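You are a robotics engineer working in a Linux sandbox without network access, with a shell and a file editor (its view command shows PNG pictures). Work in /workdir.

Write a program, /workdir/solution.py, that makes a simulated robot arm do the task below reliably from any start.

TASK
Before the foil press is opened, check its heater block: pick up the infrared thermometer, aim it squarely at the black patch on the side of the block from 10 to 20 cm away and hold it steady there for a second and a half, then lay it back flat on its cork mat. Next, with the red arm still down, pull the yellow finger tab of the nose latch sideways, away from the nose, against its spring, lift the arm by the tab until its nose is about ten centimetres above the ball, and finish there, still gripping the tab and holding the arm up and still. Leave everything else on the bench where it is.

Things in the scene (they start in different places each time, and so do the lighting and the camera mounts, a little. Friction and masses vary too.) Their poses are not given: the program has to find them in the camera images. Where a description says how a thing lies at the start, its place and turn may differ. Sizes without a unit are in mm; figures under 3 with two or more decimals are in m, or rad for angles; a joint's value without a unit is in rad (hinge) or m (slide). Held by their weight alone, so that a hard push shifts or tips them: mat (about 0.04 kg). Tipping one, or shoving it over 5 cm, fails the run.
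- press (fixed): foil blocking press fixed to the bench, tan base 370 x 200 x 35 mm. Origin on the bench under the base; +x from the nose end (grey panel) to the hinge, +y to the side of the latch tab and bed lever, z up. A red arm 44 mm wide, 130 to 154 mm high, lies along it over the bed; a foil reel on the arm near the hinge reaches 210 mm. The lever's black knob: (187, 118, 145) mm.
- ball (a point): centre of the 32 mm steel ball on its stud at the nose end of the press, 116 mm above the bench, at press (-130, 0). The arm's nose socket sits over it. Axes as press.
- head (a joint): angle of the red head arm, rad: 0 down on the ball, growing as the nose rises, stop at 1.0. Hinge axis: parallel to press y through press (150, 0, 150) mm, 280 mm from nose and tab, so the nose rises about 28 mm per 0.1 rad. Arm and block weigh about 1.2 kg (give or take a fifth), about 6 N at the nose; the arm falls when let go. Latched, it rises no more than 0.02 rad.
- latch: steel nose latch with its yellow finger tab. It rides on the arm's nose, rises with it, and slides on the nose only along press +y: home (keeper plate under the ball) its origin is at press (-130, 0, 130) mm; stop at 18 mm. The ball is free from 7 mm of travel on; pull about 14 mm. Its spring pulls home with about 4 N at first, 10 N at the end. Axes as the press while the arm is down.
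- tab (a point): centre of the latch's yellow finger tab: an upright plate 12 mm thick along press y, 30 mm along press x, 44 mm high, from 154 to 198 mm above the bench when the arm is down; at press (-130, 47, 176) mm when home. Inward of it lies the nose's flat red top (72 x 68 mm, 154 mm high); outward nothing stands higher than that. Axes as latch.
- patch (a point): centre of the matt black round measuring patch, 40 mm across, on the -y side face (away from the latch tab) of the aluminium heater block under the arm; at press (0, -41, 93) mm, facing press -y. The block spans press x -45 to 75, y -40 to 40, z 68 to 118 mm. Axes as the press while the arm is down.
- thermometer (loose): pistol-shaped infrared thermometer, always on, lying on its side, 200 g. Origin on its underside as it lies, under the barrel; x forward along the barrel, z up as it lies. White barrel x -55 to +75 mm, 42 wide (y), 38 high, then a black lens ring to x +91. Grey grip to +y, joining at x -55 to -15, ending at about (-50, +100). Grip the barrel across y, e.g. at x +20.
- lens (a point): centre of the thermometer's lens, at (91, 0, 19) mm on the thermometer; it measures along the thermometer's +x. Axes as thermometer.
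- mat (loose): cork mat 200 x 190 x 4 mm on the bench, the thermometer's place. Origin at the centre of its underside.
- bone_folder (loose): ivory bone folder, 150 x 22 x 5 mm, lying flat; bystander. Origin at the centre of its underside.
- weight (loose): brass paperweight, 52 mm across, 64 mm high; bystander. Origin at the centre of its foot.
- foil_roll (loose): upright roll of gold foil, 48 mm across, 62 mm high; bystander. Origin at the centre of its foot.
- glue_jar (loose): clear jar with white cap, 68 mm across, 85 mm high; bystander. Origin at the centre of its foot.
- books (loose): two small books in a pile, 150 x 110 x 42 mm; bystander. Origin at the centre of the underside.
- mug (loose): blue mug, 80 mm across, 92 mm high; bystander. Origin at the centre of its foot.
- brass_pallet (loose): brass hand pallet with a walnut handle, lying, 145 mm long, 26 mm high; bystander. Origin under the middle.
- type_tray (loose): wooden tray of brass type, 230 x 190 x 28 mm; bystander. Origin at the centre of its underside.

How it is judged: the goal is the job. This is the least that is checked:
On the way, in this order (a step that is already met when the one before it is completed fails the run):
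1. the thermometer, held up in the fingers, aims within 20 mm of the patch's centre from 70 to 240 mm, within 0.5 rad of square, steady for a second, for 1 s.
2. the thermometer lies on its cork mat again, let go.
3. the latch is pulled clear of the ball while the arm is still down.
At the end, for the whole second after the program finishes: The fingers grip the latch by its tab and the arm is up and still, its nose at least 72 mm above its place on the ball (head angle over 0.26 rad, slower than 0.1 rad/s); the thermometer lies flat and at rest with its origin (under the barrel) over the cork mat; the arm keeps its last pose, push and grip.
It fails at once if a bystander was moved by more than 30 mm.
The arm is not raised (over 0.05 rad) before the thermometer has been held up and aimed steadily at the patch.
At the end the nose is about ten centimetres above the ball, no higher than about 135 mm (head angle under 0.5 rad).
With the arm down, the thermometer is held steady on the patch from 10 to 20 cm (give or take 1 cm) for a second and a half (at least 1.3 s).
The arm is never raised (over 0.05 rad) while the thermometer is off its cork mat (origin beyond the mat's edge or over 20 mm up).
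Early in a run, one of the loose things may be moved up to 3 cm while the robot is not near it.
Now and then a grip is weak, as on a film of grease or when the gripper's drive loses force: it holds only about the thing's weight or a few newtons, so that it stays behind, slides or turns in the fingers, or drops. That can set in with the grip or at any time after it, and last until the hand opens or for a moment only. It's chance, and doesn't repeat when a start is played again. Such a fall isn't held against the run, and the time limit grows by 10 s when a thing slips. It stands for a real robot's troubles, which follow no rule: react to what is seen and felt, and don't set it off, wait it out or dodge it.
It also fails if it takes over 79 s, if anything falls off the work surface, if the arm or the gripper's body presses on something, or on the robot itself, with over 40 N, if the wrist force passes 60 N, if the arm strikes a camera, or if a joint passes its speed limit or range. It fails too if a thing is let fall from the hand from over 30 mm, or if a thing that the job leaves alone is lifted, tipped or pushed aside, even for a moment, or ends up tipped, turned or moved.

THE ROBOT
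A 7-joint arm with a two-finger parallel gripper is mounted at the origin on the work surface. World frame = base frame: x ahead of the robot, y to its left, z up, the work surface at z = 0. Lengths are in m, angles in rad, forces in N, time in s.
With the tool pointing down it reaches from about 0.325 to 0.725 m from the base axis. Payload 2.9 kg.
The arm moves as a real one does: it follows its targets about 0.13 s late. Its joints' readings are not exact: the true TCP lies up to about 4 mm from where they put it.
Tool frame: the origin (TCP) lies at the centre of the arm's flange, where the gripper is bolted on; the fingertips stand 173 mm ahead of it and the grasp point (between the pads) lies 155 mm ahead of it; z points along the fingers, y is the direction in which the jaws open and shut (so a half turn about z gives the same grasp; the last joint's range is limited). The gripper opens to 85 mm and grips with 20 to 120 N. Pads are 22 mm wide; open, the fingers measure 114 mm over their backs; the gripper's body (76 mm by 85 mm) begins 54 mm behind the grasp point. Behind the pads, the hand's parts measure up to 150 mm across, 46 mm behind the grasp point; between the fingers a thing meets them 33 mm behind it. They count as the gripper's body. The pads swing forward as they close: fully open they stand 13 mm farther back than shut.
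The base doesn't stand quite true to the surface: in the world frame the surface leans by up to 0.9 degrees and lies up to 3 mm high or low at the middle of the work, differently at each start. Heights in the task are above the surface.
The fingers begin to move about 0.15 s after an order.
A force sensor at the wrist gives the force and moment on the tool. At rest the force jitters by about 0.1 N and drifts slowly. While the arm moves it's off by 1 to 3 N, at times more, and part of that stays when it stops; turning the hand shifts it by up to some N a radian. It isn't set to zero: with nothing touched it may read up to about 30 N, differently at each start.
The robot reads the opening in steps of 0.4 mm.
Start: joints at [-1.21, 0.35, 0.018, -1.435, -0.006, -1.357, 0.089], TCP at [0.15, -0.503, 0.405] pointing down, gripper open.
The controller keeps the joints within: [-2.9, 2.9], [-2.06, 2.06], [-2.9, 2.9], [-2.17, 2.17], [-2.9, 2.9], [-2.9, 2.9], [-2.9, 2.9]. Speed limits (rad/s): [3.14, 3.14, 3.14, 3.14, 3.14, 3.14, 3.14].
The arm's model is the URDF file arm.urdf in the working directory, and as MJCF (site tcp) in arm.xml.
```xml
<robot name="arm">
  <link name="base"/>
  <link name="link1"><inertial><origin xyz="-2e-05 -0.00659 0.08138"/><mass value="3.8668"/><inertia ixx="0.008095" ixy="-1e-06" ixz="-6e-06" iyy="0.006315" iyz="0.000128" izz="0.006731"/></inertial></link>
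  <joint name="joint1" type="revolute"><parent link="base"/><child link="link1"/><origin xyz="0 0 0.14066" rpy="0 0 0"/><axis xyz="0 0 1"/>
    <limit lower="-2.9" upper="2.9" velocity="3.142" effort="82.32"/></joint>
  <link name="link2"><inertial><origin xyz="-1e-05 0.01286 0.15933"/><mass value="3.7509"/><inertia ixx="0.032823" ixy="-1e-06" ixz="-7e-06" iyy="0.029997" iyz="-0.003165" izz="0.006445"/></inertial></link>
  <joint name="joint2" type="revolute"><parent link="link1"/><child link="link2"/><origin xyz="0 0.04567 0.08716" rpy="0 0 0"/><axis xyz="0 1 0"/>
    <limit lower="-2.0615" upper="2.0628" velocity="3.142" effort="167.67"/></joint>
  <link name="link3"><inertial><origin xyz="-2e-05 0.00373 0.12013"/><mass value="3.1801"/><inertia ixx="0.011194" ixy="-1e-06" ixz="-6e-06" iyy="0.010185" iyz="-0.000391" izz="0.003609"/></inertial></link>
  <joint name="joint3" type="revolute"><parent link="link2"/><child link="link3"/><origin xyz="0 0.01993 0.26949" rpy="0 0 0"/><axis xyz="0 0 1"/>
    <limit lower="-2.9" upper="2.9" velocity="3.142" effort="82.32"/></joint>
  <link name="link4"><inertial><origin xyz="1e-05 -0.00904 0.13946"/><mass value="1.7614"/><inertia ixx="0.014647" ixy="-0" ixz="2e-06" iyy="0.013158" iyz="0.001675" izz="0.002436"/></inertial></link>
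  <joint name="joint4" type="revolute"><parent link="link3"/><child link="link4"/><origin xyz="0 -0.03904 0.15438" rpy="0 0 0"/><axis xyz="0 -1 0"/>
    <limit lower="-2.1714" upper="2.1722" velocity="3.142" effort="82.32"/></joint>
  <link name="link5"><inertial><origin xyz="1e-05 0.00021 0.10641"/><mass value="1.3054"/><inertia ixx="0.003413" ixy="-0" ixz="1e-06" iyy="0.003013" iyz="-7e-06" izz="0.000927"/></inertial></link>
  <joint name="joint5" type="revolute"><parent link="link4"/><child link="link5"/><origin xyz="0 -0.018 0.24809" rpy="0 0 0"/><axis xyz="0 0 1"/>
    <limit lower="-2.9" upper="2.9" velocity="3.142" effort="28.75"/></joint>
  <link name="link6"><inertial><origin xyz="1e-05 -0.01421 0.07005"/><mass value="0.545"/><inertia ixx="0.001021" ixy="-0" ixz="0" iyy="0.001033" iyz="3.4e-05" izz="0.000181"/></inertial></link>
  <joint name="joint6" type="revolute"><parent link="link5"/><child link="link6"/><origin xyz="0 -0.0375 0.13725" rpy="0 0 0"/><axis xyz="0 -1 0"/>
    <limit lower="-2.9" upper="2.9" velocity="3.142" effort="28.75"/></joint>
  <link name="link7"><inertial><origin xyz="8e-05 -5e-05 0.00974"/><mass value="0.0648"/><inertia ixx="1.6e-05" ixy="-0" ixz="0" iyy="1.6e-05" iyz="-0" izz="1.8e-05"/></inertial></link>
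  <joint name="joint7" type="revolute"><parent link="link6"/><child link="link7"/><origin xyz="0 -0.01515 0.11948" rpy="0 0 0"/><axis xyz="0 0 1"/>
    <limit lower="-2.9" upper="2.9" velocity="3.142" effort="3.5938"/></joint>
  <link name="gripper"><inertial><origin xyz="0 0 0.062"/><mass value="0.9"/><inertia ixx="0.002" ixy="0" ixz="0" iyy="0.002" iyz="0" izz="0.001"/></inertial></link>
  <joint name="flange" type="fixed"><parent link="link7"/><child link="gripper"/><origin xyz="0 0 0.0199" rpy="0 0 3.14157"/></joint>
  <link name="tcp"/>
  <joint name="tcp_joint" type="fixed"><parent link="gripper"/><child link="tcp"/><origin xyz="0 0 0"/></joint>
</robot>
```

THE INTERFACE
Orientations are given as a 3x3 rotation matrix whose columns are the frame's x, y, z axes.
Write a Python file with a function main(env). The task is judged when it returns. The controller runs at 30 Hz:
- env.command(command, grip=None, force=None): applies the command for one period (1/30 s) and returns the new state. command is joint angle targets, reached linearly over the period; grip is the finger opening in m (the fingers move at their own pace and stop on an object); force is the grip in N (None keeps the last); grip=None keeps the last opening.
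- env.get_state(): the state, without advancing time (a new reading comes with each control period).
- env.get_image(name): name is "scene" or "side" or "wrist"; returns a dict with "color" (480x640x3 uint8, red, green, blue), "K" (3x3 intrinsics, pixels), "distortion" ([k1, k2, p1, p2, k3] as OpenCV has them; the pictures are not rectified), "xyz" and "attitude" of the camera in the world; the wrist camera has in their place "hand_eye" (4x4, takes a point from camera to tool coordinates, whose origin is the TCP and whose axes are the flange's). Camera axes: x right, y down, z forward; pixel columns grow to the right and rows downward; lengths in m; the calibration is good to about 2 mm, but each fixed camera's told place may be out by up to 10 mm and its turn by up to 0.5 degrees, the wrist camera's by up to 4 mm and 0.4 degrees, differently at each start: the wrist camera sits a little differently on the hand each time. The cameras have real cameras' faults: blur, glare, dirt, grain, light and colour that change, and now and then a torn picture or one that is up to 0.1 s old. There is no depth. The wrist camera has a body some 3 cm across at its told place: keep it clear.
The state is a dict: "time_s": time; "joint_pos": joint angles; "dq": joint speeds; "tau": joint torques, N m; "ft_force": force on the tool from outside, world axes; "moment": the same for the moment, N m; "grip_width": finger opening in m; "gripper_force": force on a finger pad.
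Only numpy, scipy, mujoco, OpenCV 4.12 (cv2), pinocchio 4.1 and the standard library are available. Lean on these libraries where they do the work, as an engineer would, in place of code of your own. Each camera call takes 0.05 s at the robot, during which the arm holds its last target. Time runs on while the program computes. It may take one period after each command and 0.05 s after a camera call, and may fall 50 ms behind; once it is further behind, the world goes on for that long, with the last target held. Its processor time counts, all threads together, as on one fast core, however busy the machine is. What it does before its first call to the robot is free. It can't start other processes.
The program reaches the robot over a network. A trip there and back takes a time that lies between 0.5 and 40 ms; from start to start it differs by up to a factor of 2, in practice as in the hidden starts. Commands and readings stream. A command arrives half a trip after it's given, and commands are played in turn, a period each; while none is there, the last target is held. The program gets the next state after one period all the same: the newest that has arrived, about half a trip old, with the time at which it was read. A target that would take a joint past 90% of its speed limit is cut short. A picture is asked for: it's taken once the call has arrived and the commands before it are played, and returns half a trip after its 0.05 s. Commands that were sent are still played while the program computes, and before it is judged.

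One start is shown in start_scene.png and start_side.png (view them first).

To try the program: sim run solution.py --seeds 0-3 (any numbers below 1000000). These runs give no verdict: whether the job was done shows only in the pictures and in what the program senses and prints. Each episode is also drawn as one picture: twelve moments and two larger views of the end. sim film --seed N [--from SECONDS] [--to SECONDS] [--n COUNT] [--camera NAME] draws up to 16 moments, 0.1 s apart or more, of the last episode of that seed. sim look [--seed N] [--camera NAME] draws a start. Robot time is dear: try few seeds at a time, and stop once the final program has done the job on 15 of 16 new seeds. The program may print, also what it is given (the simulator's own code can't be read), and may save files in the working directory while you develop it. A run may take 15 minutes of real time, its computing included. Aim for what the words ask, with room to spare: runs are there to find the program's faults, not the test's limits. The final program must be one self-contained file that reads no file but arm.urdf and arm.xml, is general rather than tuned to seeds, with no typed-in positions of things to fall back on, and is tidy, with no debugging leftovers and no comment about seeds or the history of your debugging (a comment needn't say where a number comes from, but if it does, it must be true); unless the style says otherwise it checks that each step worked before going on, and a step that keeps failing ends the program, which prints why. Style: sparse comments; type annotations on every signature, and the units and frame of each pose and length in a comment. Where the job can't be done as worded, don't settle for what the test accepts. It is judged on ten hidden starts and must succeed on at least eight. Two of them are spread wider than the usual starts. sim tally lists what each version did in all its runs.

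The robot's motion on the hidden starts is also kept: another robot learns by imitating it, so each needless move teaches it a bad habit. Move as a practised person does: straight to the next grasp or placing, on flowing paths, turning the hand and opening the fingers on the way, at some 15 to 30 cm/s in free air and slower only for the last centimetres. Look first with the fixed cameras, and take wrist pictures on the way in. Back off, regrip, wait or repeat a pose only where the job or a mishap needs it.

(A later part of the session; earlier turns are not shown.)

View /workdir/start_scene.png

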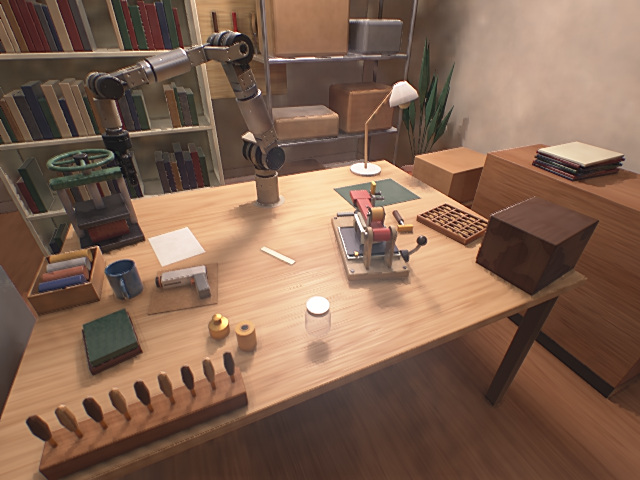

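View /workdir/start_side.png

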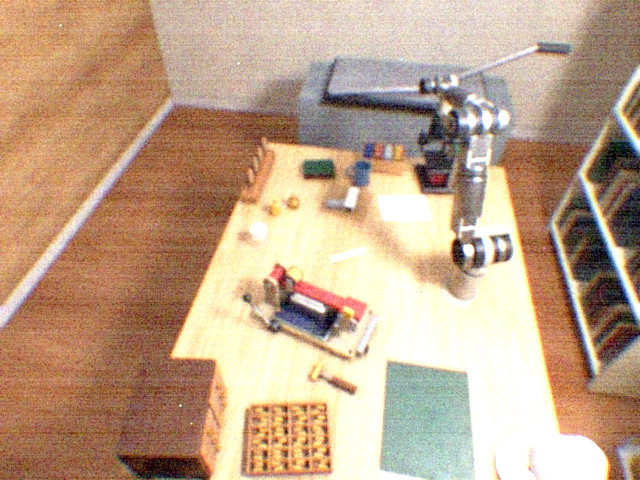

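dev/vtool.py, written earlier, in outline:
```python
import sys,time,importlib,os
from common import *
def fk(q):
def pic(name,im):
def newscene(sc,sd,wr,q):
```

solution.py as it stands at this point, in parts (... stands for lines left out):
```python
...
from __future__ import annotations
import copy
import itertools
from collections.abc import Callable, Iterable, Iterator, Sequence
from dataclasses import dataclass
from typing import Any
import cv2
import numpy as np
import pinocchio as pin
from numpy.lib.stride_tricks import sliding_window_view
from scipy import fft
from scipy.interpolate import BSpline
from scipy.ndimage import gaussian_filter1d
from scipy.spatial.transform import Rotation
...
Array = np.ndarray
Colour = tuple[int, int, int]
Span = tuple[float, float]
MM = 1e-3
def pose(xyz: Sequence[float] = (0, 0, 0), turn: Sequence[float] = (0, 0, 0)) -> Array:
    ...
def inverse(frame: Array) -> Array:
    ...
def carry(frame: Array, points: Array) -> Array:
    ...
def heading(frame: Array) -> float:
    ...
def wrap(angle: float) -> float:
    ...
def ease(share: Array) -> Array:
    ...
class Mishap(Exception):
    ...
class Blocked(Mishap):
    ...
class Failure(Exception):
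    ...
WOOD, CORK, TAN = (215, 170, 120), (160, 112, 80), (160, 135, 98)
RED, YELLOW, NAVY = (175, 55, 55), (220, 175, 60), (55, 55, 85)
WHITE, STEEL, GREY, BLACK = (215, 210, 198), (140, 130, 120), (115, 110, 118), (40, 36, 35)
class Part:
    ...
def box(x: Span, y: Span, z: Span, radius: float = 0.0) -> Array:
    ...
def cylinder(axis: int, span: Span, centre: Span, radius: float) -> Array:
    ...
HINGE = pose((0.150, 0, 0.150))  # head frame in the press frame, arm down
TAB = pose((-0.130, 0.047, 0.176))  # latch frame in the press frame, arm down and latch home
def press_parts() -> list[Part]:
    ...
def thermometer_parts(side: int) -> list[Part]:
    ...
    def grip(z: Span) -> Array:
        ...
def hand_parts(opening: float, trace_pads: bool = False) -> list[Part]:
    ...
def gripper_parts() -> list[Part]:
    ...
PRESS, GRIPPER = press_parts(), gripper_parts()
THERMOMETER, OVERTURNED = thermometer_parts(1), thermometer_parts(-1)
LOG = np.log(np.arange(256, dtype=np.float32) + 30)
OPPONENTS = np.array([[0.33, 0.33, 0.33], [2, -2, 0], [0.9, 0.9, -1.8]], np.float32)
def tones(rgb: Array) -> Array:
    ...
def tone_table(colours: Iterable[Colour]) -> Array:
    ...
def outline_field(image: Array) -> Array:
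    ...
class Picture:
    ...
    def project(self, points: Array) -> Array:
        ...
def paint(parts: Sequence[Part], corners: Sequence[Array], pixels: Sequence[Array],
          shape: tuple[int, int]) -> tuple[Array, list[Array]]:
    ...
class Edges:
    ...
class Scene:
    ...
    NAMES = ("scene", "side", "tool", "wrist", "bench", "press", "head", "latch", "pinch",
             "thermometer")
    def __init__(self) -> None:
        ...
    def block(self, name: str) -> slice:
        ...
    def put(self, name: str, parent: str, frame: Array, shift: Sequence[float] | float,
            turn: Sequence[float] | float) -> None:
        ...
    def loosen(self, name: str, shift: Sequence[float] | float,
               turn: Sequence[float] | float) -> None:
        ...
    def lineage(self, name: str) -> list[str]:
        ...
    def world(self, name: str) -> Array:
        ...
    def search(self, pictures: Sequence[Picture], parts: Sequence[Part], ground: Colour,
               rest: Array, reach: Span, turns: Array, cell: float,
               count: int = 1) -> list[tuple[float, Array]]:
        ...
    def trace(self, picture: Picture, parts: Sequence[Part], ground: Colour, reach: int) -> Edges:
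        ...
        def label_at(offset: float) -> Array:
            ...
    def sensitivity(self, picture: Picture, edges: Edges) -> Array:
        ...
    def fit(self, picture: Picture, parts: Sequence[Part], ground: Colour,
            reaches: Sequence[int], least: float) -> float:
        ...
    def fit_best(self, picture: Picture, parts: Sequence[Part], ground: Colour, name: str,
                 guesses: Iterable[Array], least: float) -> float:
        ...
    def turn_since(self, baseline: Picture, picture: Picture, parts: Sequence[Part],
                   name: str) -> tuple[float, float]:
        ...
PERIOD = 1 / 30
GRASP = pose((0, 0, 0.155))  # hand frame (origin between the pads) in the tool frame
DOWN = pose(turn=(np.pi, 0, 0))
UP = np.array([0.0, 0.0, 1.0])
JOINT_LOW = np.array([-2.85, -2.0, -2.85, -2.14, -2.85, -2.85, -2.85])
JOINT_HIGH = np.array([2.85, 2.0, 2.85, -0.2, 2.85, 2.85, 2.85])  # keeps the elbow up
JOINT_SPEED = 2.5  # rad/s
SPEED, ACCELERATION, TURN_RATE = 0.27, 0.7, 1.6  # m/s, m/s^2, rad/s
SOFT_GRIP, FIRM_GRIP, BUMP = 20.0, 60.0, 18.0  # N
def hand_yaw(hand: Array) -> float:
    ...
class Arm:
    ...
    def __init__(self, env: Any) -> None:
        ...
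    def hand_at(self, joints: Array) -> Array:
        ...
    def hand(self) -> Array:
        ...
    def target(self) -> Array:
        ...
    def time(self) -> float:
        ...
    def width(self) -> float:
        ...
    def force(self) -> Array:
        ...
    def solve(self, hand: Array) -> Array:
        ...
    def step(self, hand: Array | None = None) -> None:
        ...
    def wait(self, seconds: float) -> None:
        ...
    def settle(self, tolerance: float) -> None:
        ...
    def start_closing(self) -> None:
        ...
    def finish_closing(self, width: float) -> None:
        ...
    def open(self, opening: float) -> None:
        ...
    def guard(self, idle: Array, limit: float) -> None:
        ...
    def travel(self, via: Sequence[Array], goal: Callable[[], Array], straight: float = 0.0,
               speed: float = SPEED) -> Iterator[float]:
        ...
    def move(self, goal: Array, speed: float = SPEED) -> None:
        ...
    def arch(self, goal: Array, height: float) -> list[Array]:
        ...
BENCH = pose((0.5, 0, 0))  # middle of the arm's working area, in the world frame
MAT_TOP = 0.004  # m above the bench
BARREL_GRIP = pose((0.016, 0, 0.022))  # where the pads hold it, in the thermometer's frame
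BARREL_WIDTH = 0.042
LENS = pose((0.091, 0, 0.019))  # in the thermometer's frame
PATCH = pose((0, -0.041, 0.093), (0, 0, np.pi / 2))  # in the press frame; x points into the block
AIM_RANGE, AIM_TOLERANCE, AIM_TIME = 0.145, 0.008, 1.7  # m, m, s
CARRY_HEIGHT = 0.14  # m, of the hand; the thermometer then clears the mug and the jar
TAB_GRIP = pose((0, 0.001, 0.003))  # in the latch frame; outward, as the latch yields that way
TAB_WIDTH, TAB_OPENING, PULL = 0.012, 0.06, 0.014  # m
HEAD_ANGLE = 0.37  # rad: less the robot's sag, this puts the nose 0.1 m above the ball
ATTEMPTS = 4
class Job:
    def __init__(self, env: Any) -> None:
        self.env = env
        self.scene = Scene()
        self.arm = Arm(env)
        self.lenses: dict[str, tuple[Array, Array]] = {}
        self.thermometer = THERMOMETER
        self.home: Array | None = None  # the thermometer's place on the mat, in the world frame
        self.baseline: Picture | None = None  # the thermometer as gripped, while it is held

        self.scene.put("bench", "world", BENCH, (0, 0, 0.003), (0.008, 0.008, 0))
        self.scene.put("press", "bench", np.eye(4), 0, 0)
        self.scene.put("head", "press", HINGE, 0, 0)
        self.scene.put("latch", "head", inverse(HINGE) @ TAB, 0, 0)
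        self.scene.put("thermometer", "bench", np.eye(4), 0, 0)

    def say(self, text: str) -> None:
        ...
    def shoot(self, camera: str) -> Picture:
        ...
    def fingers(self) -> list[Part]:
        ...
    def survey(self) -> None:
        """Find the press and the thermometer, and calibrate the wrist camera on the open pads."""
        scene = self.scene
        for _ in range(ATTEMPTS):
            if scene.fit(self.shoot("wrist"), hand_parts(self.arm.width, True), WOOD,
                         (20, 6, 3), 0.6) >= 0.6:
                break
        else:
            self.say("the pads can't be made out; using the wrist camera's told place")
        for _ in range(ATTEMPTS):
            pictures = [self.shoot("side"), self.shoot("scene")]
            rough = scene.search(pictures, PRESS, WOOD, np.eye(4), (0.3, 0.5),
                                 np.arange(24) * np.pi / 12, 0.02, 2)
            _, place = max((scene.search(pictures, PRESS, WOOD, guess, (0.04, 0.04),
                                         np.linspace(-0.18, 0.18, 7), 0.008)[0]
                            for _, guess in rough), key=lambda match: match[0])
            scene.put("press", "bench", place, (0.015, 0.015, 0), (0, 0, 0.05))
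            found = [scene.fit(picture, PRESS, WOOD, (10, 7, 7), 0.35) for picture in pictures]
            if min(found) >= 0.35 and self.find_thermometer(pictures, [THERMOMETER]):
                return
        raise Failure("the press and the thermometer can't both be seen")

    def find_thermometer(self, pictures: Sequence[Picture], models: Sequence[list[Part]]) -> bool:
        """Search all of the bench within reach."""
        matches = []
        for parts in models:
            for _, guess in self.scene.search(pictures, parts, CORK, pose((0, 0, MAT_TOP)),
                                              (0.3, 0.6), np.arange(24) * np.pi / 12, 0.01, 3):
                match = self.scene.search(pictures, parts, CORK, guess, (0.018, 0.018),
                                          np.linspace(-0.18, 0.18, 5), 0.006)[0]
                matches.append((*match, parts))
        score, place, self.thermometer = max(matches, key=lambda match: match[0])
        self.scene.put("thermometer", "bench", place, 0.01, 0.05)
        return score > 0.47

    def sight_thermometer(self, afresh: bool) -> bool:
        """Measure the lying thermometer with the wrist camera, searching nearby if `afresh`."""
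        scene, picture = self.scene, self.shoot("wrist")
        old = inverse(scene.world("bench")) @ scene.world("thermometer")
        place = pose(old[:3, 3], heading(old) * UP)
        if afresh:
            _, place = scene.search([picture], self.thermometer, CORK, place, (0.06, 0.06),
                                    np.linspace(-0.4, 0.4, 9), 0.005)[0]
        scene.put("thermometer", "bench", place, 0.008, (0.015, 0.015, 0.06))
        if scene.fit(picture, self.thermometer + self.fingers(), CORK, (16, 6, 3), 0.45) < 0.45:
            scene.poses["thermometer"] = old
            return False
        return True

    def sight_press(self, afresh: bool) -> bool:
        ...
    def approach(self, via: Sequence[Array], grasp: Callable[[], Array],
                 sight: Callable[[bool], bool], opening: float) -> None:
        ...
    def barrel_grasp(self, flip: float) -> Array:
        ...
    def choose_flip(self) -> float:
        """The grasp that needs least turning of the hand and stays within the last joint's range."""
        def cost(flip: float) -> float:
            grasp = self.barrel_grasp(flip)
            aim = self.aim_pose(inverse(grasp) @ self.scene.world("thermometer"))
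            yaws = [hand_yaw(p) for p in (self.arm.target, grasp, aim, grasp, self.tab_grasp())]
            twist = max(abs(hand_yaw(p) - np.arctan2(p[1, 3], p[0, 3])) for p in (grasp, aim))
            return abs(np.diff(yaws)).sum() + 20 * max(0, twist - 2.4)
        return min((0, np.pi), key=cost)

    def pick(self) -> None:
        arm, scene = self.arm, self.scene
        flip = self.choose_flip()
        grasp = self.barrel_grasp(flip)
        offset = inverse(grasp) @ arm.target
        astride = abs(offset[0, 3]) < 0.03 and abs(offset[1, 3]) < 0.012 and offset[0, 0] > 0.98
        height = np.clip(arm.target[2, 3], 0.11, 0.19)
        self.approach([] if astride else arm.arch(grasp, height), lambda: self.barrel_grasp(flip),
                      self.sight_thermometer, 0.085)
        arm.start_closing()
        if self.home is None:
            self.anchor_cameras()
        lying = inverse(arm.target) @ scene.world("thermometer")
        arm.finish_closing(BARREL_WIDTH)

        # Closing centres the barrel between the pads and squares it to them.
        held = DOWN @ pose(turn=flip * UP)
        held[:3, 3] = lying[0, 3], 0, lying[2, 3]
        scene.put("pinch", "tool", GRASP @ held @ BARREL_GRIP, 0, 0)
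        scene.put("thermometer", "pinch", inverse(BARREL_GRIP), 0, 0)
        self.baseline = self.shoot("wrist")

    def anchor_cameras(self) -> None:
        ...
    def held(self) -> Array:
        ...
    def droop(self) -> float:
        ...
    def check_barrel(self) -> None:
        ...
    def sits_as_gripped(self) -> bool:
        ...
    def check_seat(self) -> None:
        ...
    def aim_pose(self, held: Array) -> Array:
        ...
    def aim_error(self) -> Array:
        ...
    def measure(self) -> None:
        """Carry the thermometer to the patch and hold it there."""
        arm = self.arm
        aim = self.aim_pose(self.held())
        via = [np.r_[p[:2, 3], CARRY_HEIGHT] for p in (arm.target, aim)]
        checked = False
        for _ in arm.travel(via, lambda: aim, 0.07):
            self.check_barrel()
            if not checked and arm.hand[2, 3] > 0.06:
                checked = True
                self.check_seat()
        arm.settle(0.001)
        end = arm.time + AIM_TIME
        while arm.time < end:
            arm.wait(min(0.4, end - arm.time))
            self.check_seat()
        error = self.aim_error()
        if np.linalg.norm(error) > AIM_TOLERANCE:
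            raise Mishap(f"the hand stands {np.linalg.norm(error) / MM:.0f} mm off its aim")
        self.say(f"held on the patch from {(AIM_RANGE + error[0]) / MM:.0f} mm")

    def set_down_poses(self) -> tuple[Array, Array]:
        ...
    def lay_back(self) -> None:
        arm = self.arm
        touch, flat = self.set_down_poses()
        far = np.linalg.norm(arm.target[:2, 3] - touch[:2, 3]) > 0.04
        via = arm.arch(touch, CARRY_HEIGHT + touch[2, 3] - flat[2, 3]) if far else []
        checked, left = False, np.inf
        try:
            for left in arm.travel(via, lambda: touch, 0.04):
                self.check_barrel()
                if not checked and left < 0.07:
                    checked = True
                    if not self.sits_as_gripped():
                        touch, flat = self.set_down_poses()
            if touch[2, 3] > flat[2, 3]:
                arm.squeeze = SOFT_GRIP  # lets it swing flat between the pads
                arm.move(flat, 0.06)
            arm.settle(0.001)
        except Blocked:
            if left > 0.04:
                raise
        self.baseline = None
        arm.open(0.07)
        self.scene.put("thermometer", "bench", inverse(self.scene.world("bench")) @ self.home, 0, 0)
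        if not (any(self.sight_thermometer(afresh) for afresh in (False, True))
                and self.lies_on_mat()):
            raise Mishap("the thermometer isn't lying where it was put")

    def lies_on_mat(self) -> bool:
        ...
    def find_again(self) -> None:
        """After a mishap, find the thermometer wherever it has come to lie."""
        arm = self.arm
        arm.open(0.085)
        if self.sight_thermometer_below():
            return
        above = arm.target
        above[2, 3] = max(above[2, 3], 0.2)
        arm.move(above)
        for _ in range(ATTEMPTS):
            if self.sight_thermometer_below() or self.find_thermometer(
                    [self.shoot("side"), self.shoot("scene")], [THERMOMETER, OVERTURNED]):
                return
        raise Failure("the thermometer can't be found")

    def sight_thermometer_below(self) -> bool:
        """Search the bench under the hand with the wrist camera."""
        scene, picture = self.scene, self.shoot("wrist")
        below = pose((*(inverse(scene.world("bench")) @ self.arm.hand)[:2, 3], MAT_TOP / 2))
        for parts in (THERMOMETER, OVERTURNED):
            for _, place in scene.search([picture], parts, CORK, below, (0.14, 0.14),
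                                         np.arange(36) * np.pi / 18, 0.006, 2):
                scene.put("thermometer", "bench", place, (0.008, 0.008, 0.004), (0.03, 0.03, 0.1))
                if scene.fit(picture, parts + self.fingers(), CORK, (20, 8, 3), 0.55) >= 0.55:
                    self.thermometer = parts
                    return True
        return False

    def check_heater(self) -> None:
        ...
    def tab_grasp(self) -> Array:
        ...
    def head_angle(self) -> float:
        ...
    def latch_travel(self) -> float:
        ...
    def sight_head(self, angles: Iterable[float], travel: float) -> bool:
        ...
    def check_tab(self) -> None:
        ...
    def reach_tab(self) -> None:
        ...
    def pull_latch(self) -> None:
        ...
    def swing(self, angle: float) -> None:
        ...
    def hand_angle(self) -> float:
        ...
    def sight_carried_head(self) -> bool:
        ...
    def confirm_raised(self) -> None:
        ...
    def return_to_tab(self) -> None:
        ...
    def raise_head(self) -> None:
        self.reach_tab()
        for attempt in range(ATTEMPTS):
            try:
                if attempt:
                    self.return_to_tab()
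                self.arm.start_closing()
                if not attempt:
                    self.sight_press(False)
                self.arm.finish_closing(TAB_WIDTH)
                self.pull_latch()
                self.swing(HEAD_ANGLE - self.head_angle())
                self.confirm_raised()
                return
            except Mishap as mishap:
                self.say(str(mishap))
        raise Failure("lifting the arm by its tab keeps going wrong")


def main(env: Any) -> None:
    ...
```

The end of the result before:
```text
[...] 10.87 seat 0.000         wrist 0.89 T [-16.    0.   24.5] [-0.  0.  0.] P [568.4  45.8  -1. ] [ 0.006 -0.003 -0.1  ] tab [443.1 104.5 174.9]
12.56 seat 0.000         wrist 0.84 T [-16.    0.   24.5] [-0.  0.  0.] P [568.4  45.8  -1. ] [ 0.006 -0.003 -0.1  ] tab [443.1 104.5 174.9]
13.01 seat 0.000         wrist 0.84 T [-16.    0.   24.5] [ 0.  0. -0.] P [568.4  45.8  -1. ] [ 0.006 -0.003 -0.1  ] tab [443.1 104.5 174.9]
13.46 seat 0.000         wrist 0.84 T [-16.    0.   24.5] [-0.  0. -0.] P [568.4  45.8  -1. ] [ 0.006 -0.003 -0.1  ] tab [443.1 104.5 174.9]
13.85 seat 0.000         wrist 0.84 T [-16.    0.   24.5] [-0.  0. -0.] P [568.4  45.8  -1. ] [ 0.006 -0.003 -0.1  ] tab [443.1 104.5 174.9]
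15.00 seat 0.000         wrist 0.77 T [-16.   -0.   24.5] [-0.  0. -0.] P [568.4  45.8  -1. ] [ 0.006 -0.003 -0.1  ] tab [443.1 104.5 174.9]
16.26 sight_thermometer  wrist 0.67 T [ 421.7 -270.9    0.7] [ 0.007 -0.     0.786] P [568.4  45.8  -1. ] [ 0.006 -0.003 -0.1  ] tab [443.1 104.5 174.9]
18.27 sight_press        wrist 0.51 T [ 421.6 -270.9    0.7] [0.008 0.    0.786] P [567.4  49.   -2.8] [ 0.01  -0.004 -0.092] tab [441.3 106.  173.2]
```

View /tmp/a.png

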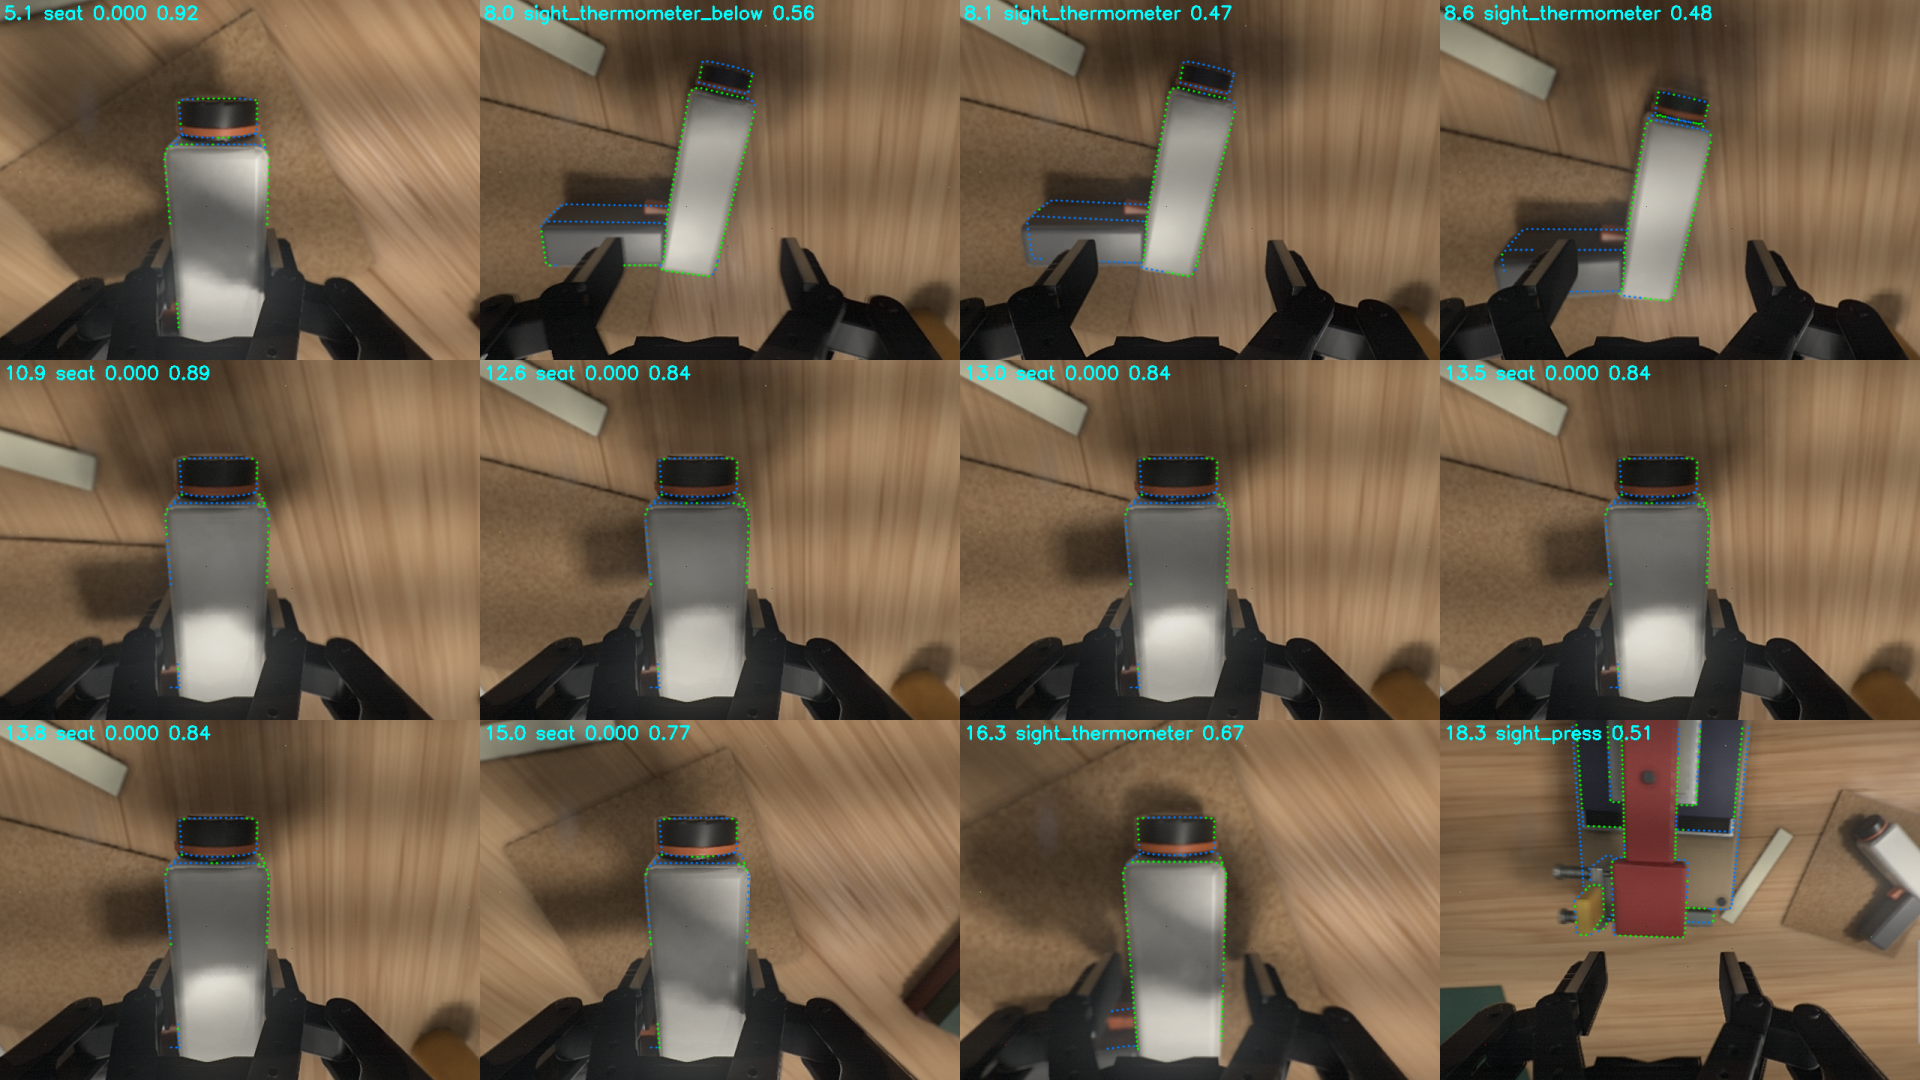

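```bash
cd /workdir/dev; export OMP_NUM_THREADS=1 OPENBLAS_NUM_THREADS=1; python - <<'E'
s=open('p2_task.py').read()
def sub(a,b):
    global s
    assert s.count(a)==1,a;s=s.replace(a,b)
sub('''        old = inverse(scene.world("bench")) @ scene.world("thermometer")
        place = pose(old[:3, 3], heading(old) * UP)
        if afresh:
            _, place = scene.search([picture], self.thermometer, CORK, place, (0.06, 0.06),''','''        place = old = scene.poses["thermometer"]
        if afresh:
            _, place = scene.search([picture], self.thermometer, CORK, old, (0.06, 0.06),''')
sub("0.008, (0.015, 0.015, 0.06))","0.008, (self.lean, self.lean, 0.06))")
sub("        self.thermometer = THERMOMETER\n","        self.thermometer = THERMOMETER\n        self.lean = 0.01  # rad, how far from flat the thermometer is expected to lie\n")
sub('''        arm = self.arm
        arm.open(0.085)
''','''        arm = self.arm
        self.lean = 0.04
        arm.open(0.085)
''')
sub("(0.03, 0.03, 0.1))\n                if scene.fit(picture, parts + self.fingers(), CORK, (20, 8, 3), 0.55) >= 0.55:","(0.05, 0.05, 0.1))\n                if scene.fit(picture, parts + self.fingers(), CORK, (20, 10, 5, 3), 0.5) >= 0.5:")
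sub("        held = DOWN @ pose(turn=flip * UP)\n","        held = DOWN @ pose(turn=flip * UP) @ pose(turn=(0, np.arcsin(lying[2, 0]), 0))\n")
sub("        return min((0, np.pi), key=cost)","        return np.pi if cost(np.pi) < cost(0) + 1 else 0.0  # pi shows the camera more of it")
sub('''        for _ in range(ATTEMPTS):
            pictures = [''','''        for attempt in range(ATTEMPTS):
            pictures = [''')
sub('''            found = [scene.fit(picture, PRESS, WOOD, (10, 7, 7), 0.35) for picture in pictures]
            if min(found) >= 0.35 and self.find_thermometer(pictures, [THERMOMETER]):
                return
''','''            found = [scene.fit(picture, PRESS, WOOD, (10, 7, 7), 0.33) for picture in pictures]
            score = self.find_thermometer(pictures, [THERMOMETER])
            if min(found) >= 0.33 and score > 0.5:
                return
            if attempt >= 2 and max(found) > 0.4 and score > 0.38:
                self.say("the fixed cameras see poorly; going on with their best match")
                return
''')
sub("models: Sequence[list[Part]]) -> bool:\n        \"\"\"Search all of the bench within reach.\"\"\"","models: Sequence[list[Part]]) -> float:\n        \"\"\"Search all of the bench within reach; returns the best match's score.\"\"\"")
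sub("        return score > 0.47\n","        return score\n")
sub("[THERMOMETER, OVERTURNED]):\n","[THERMOMETER, OVERTURNED]) > 0.42:\n")
open('p2_task.py','w').write(s)
E
cat p1_vision.py p2_task.py > ../solution.py
cat > sv.py <<'E'
import os;os.environ['MOD']='solution'
from vtool import *
os.chdir('/workdir')
class E:
    def __init__(s,d,k):s.d=d;s.k=k;s.n=0
    def get_state(s):return s.d['state']
    def get_image(s,n):s.n+=1;return s.d[n][s.k%len(s.d[n])]
rec=[];_s=Scene.search;_f=Scene.fit
def se(self,p,parts,*a,**k):
    r=_s(self,p,parts,*a,**k);rec.append((len(parts),len(r),r[0][0]));return r
def fi(self,*a):
    r=_f(self,*a);rec.append((0,0,r));return r
Scene.search=se;Scene.fit=fi
for s in range(24):
    d=load(s);o=[]
    for k in range(3):
        rec.clear();e=E(d,k);j=Job(e);t=time.process_time();j.survey();t=time.process_time()-t
        T=j.scene.world('thermometer');P=j.scene.world('press');th=sorted(r[2] for r in rec if r[0]==6 and r[1]==1)
        o.append('%d %s %.2f/%.2f P %.3f %.3f %.3f T %.2f %.2f %.1f'%(e.n,np.round([r[2] for r in rec if r[0]==0][1:],2),th[-1],th[-2],*P[:2,3],heading(P),*T[:2,3],heading(T)))
    print(s,' | '.join(o),round(t,2))
E
python sv.py
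```

```text
0 3 [0.62 0.62] 0.81/0.42 P 0.518 0.150 -0.194 T 0.55 -0.40 0.9 | 3 [0.61 0.55] 0.77/0.41 P 0.519 0.150 -0.193 T 0.55 -0.40 0.9 | 3 [0.62 0.61] 0.81/0.42 P 0.517 0.151 -0.195 T 0.55 -0.40 0.9 0.37
1 3 [0.55 0.57] 0.82/0.42 P 0.600 0.166 0.128 T 0.58 -0.41 1.6 | 3 [0.53 0.59] 0.82/0.42 P 0.599 0.167 0.129 T 0.58 -0.41 1.6 | 3 [0.55 0.61] 0.82/0.41 P 0.600 0.166 0.129 T 0.58 -0.41 1.6 0.3
2 3 [0.6  0.65] 0.82/0.46 P 0.578 0.071 -0.263 T 0.65 -0.25 0.9 | 3 [0.6  0.67] 0.83/0.46 P 0.578 0.070 -0.264 T 0.65 -0.25 0.9 | 3 [0.6  0.67] 0.83/0.46 P 0.578 0.071 -0.264 T 0.65 -0.25 0.9 0.27
3 3 [0.51 0.59] 0.79/0.45 P 0.517 0.210 -0.038 T 0.45 -0.24 1.4 | 3 [0.52 0.59] 0.79/0.45 P 0.517 0.210 -0.039 T 0.45 -0.24 1.4 | 3 [0.52 0.59] 0.78/0.44 P 0.517 0.210 -0.038 T 0.44 -0.24 1.4 0.3
4 3 [0.56 0.69] 0.71/0.49 P 0.592 0.132 -0.261 T 0.55 -0.24 1.4 | 3 [0.58 0.67] 0.67/0.46 P 0.592 0.133 -0.260 T 0.55 -0.24 1.4 | 3 [0.58 0.68] 0.70/0.48 P 0.592 0.133 -0.260 T 0.55 -0.24 1.4 0.27
5 3 [0.44 0.63] 0.63/0.33 P 0.560 0.258 -0.172 T 0.44 -0.20 1.0 | 3 [0.43 0.59] 0.63/0.33 P 0.561 0.257 -0.175 T 0.44 -0.20 1.0 | 3 [0.44 0.6 ] 0.62/0.34 P 0.560 0.258 -0.169 T 0.45 -0.20 1.0 0.26
6 3 [0.57 0.7 ] 0.75/0.40 P 0.587 0.150 -0.131 T 0.57 -0.33 1.9 | 3 [0.57 0.68] 0.74/0.38 P 0.585 0.151 -0.131 T 0.57 -0.33 1.9 | 3 [0.54 0.68] 0.74/0.38 P 0.585 0.152 -0.130 T 0.57 -0.33 1.9 0.27
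7 3 [0.56 0.65] 0.72/0.40 P 0.528 0.203 -0.202 T 0.48 -0.35 1.6 | 3 [0.57 0.65] 0.72/0.40 P 0.528 0.204 -0.204 T 0.48 -0.35 1.6 | 3 [0.56 0.65] 0.73/0.40 P 0.528 0.203 -0.202 T 0.48 -0.35 1.6 0.26
8 3 [0.65 0.66] 0.72/0.38 P 0.541 0.117 0.056 T 0.48 -0.30 1.2 | 3 [0.64 0.65] 0.72/0.38 P 0.541 0.117 0.056 T 0.48 -0.30 1.2 | 3 [0.65 0.66] 0.72/0.38 P 0.541 0.117 0.056 T 0.48 -0.30 1.2 0.28
9 3 [0.57 0.6 ] 0.70/0.38 P 0.553 0.200 0.058 T 0.59 -0.23 1.3 | 3 [0.56 0.63] 0.79/0.44 P 0.553 0.200 0.057 T 0.59 -0.23 1.3 | 3 [0.57 0.63] 0.80/0.45 P 0.553 0.200 0.058 T 0.59 -0.23 1.3 0.25
10 3 [0.63 0.54] 0.78/0.41 P 0.576 0.222 -0.237 T 0.60 -0.25 1.6 | 3 [0.64 0.54] 0.75/0.40 P 0.576 0.223 -0.236 T 0.60 -0.25 1.6 | 3 [0.64 0.54] 0.78/0.42 P 0.576 0.222 -0.237 T 0.60 -0.25 1.6 0.27
11 3 [0.56 0.67] 0.59/0.40 P 0.555 0.141 0.012 T 0.39 -0.38 1.3 | 3 [0.59 0.69] 0.52/0.36 P 0.555 0.142 0.009 T 0.39 -0.38 1.3 | 3 [0.6  0.66] 0.59/0.41 P 0.555 0.141 0.015 T 0.38 -0.38 1.3 0.27
12 3 [0.48 0.63] 0.75/0.38 P 0.602 0.103 0.063 T 0.53 -0.25 1.0 | 3 [0.53 0.63] 0.75/0.38 P 0.601 0.102 0.063 T 0.53 -0.25 1.0 | 3 [0.48 0.64] 0.76/0.38 P 0.602 0.103 0.062 T 0.53 -0.25 1.0 0.27
13 3 [0.55 0.62] 0.73/0.37 P 0.570 0.266 0.049 T 0.42 -0.44 1.6 | 3 [0.56 0.66] 0.74/0.39 P 0.570 0.266 0.050 T 0.42 -0.44 1.6 | 3 [0.55 0.63] 0.74/0.38 P 0.569 0.266 0.049 T 0.42 -0.44 1.6 0.26
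14 3 [0.59 0.62] 0.81/0.43 P 0.561 0.063 -0.227 T 0.51 -0.25 1.3 | 3 [0.58 0.62] 0.80/0.41 P 0.560 0.064 -0.227 T 0.51 -0.25 1.3 | 3 [0.57 0.61] 0.79/0.43 P 0.559 0.064 -0.228 T 0.51 -0.25 1.3 0.26
15 3 [0.54 0.64] 0.76/0.40 P 0.602 0.135 -0.285 T 0.49 -0.24 1.9 | 3 [0.55 0.64] 0.75/0.40 P 0.602 0.135 -0.285 T 0.49 -0.24 1.9 | 3 [0.55 0.64] 0.76/0.40 P 0.602 0.135 -0.284 T 0.49 -0.24 1.9 0.27
16 3 [0.53 0.63] 0.60/0.37 P 0.554 0.264 -0.064 T 0.52 -0.29 1.1 | 3 [0.54 0.64] 0.60/0.37 P 0.554 0.264 -0.063 T 0.52 -0.29 1.1 | 3 [0.56 0.64] 0.60/0.37 P 0.554 0.264 -0.063 T 0.52 -0.29 1.1 0.29
17 3 [0.6  0.63] 0.77/0.39 P 0.547 0.152 -0.053 T 0.57 -0.25 1.3 | 3 [0.61 0.65] 0.77/0.43 P 0.547 0.152 -0.051 T 0.57 -0.25 1.3 | 3 [0.63 0.6 ] 0.73/0.38 P 0.548 0.152 -0.051 T 0.57 -0.25 1.3 0.27
18 3 [0.59 0.62] 0.69/0.40 P 0.580 0.248 -0.267 T 0.53 -0.34 1.9 | 3 [0.6  0.63] 0.70/0.40 P 0.580 0.248 -0.267 T 0.53 -0.34 1.9 | 3 [0.59 0.62] 0.70/0.39 P 0.580 0.248 -0.267 T 0.53 -0.34 1.9 0.27
19 3 [0.48 0.71] 0.73/0.42 P 0.572 0.045 -0.101 T 0.43 -0.27 0.8 | 3 [0.48 0.71] 0.73/0.42 P 0.572 0.045 -0.102 T 0.43 -0.27 0.8 | 3 [0.48 0.72] 0.73/0.41 P 0.572 0.045 -0.101 T 0.43 -0.27 0.8 0.26
20 3 [0.59 0.64] 0.73/0.39 P 0.498 0.256 -0.064 T 0.47 -0.39 1.9 | 3 [0.59 0.64] 0.73/0.39 P 0.498 0.256 -0.064 T 0.48 -0.39 1.9 | 3 [0.59 0.64] 0.73/0.39 P 0.498 0.256 -0.064 T 0.48 -0.39 1.9 0.26
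21 3 [0.62 0.54] 0.72/0.42 P 0.579 0.267 -0.268 T 0.50 -0.28 -1.9 | 3 [0.6  0.53] 0.72/0.44 P 0.579 0.268 -0.268 T 0.50 -0.28 -1.9 | 3 [0.59 0.54] 0.73/0.43 P 0.579 0.268 -0.267 T 0.50 -0.28 -1.9 0.28
22 3 [0.58 0.63] 0.80/0.41 P 0.575 0.153 -0.005 T 0.49 -0.18 1.2 | 3 [0.58 0.61] 0.79/0.38 P 0.575 0.153 -0.005 T 0.49 -0.18 1.2 | 3 [0.57 0.61] 0.77/0.38 P 0.575 0.153 -0.005 T 0.49 -0.18 1.2 0.27
23 3 [0.53 0.66] 0.74/0.40 P 0.569 0.102 -0.119 T 0.52 -0.32 1.2 | 3 [0.53 0.66] 0.73/0.40 P 0.569 0.102 -0.119 T 0.52 -0.32 1.2 | 3 [0.51 0.66] 0.74/0.40 P 0.569 0.102 -0.120 T 0.52 -0.32 1.2 0.27
```

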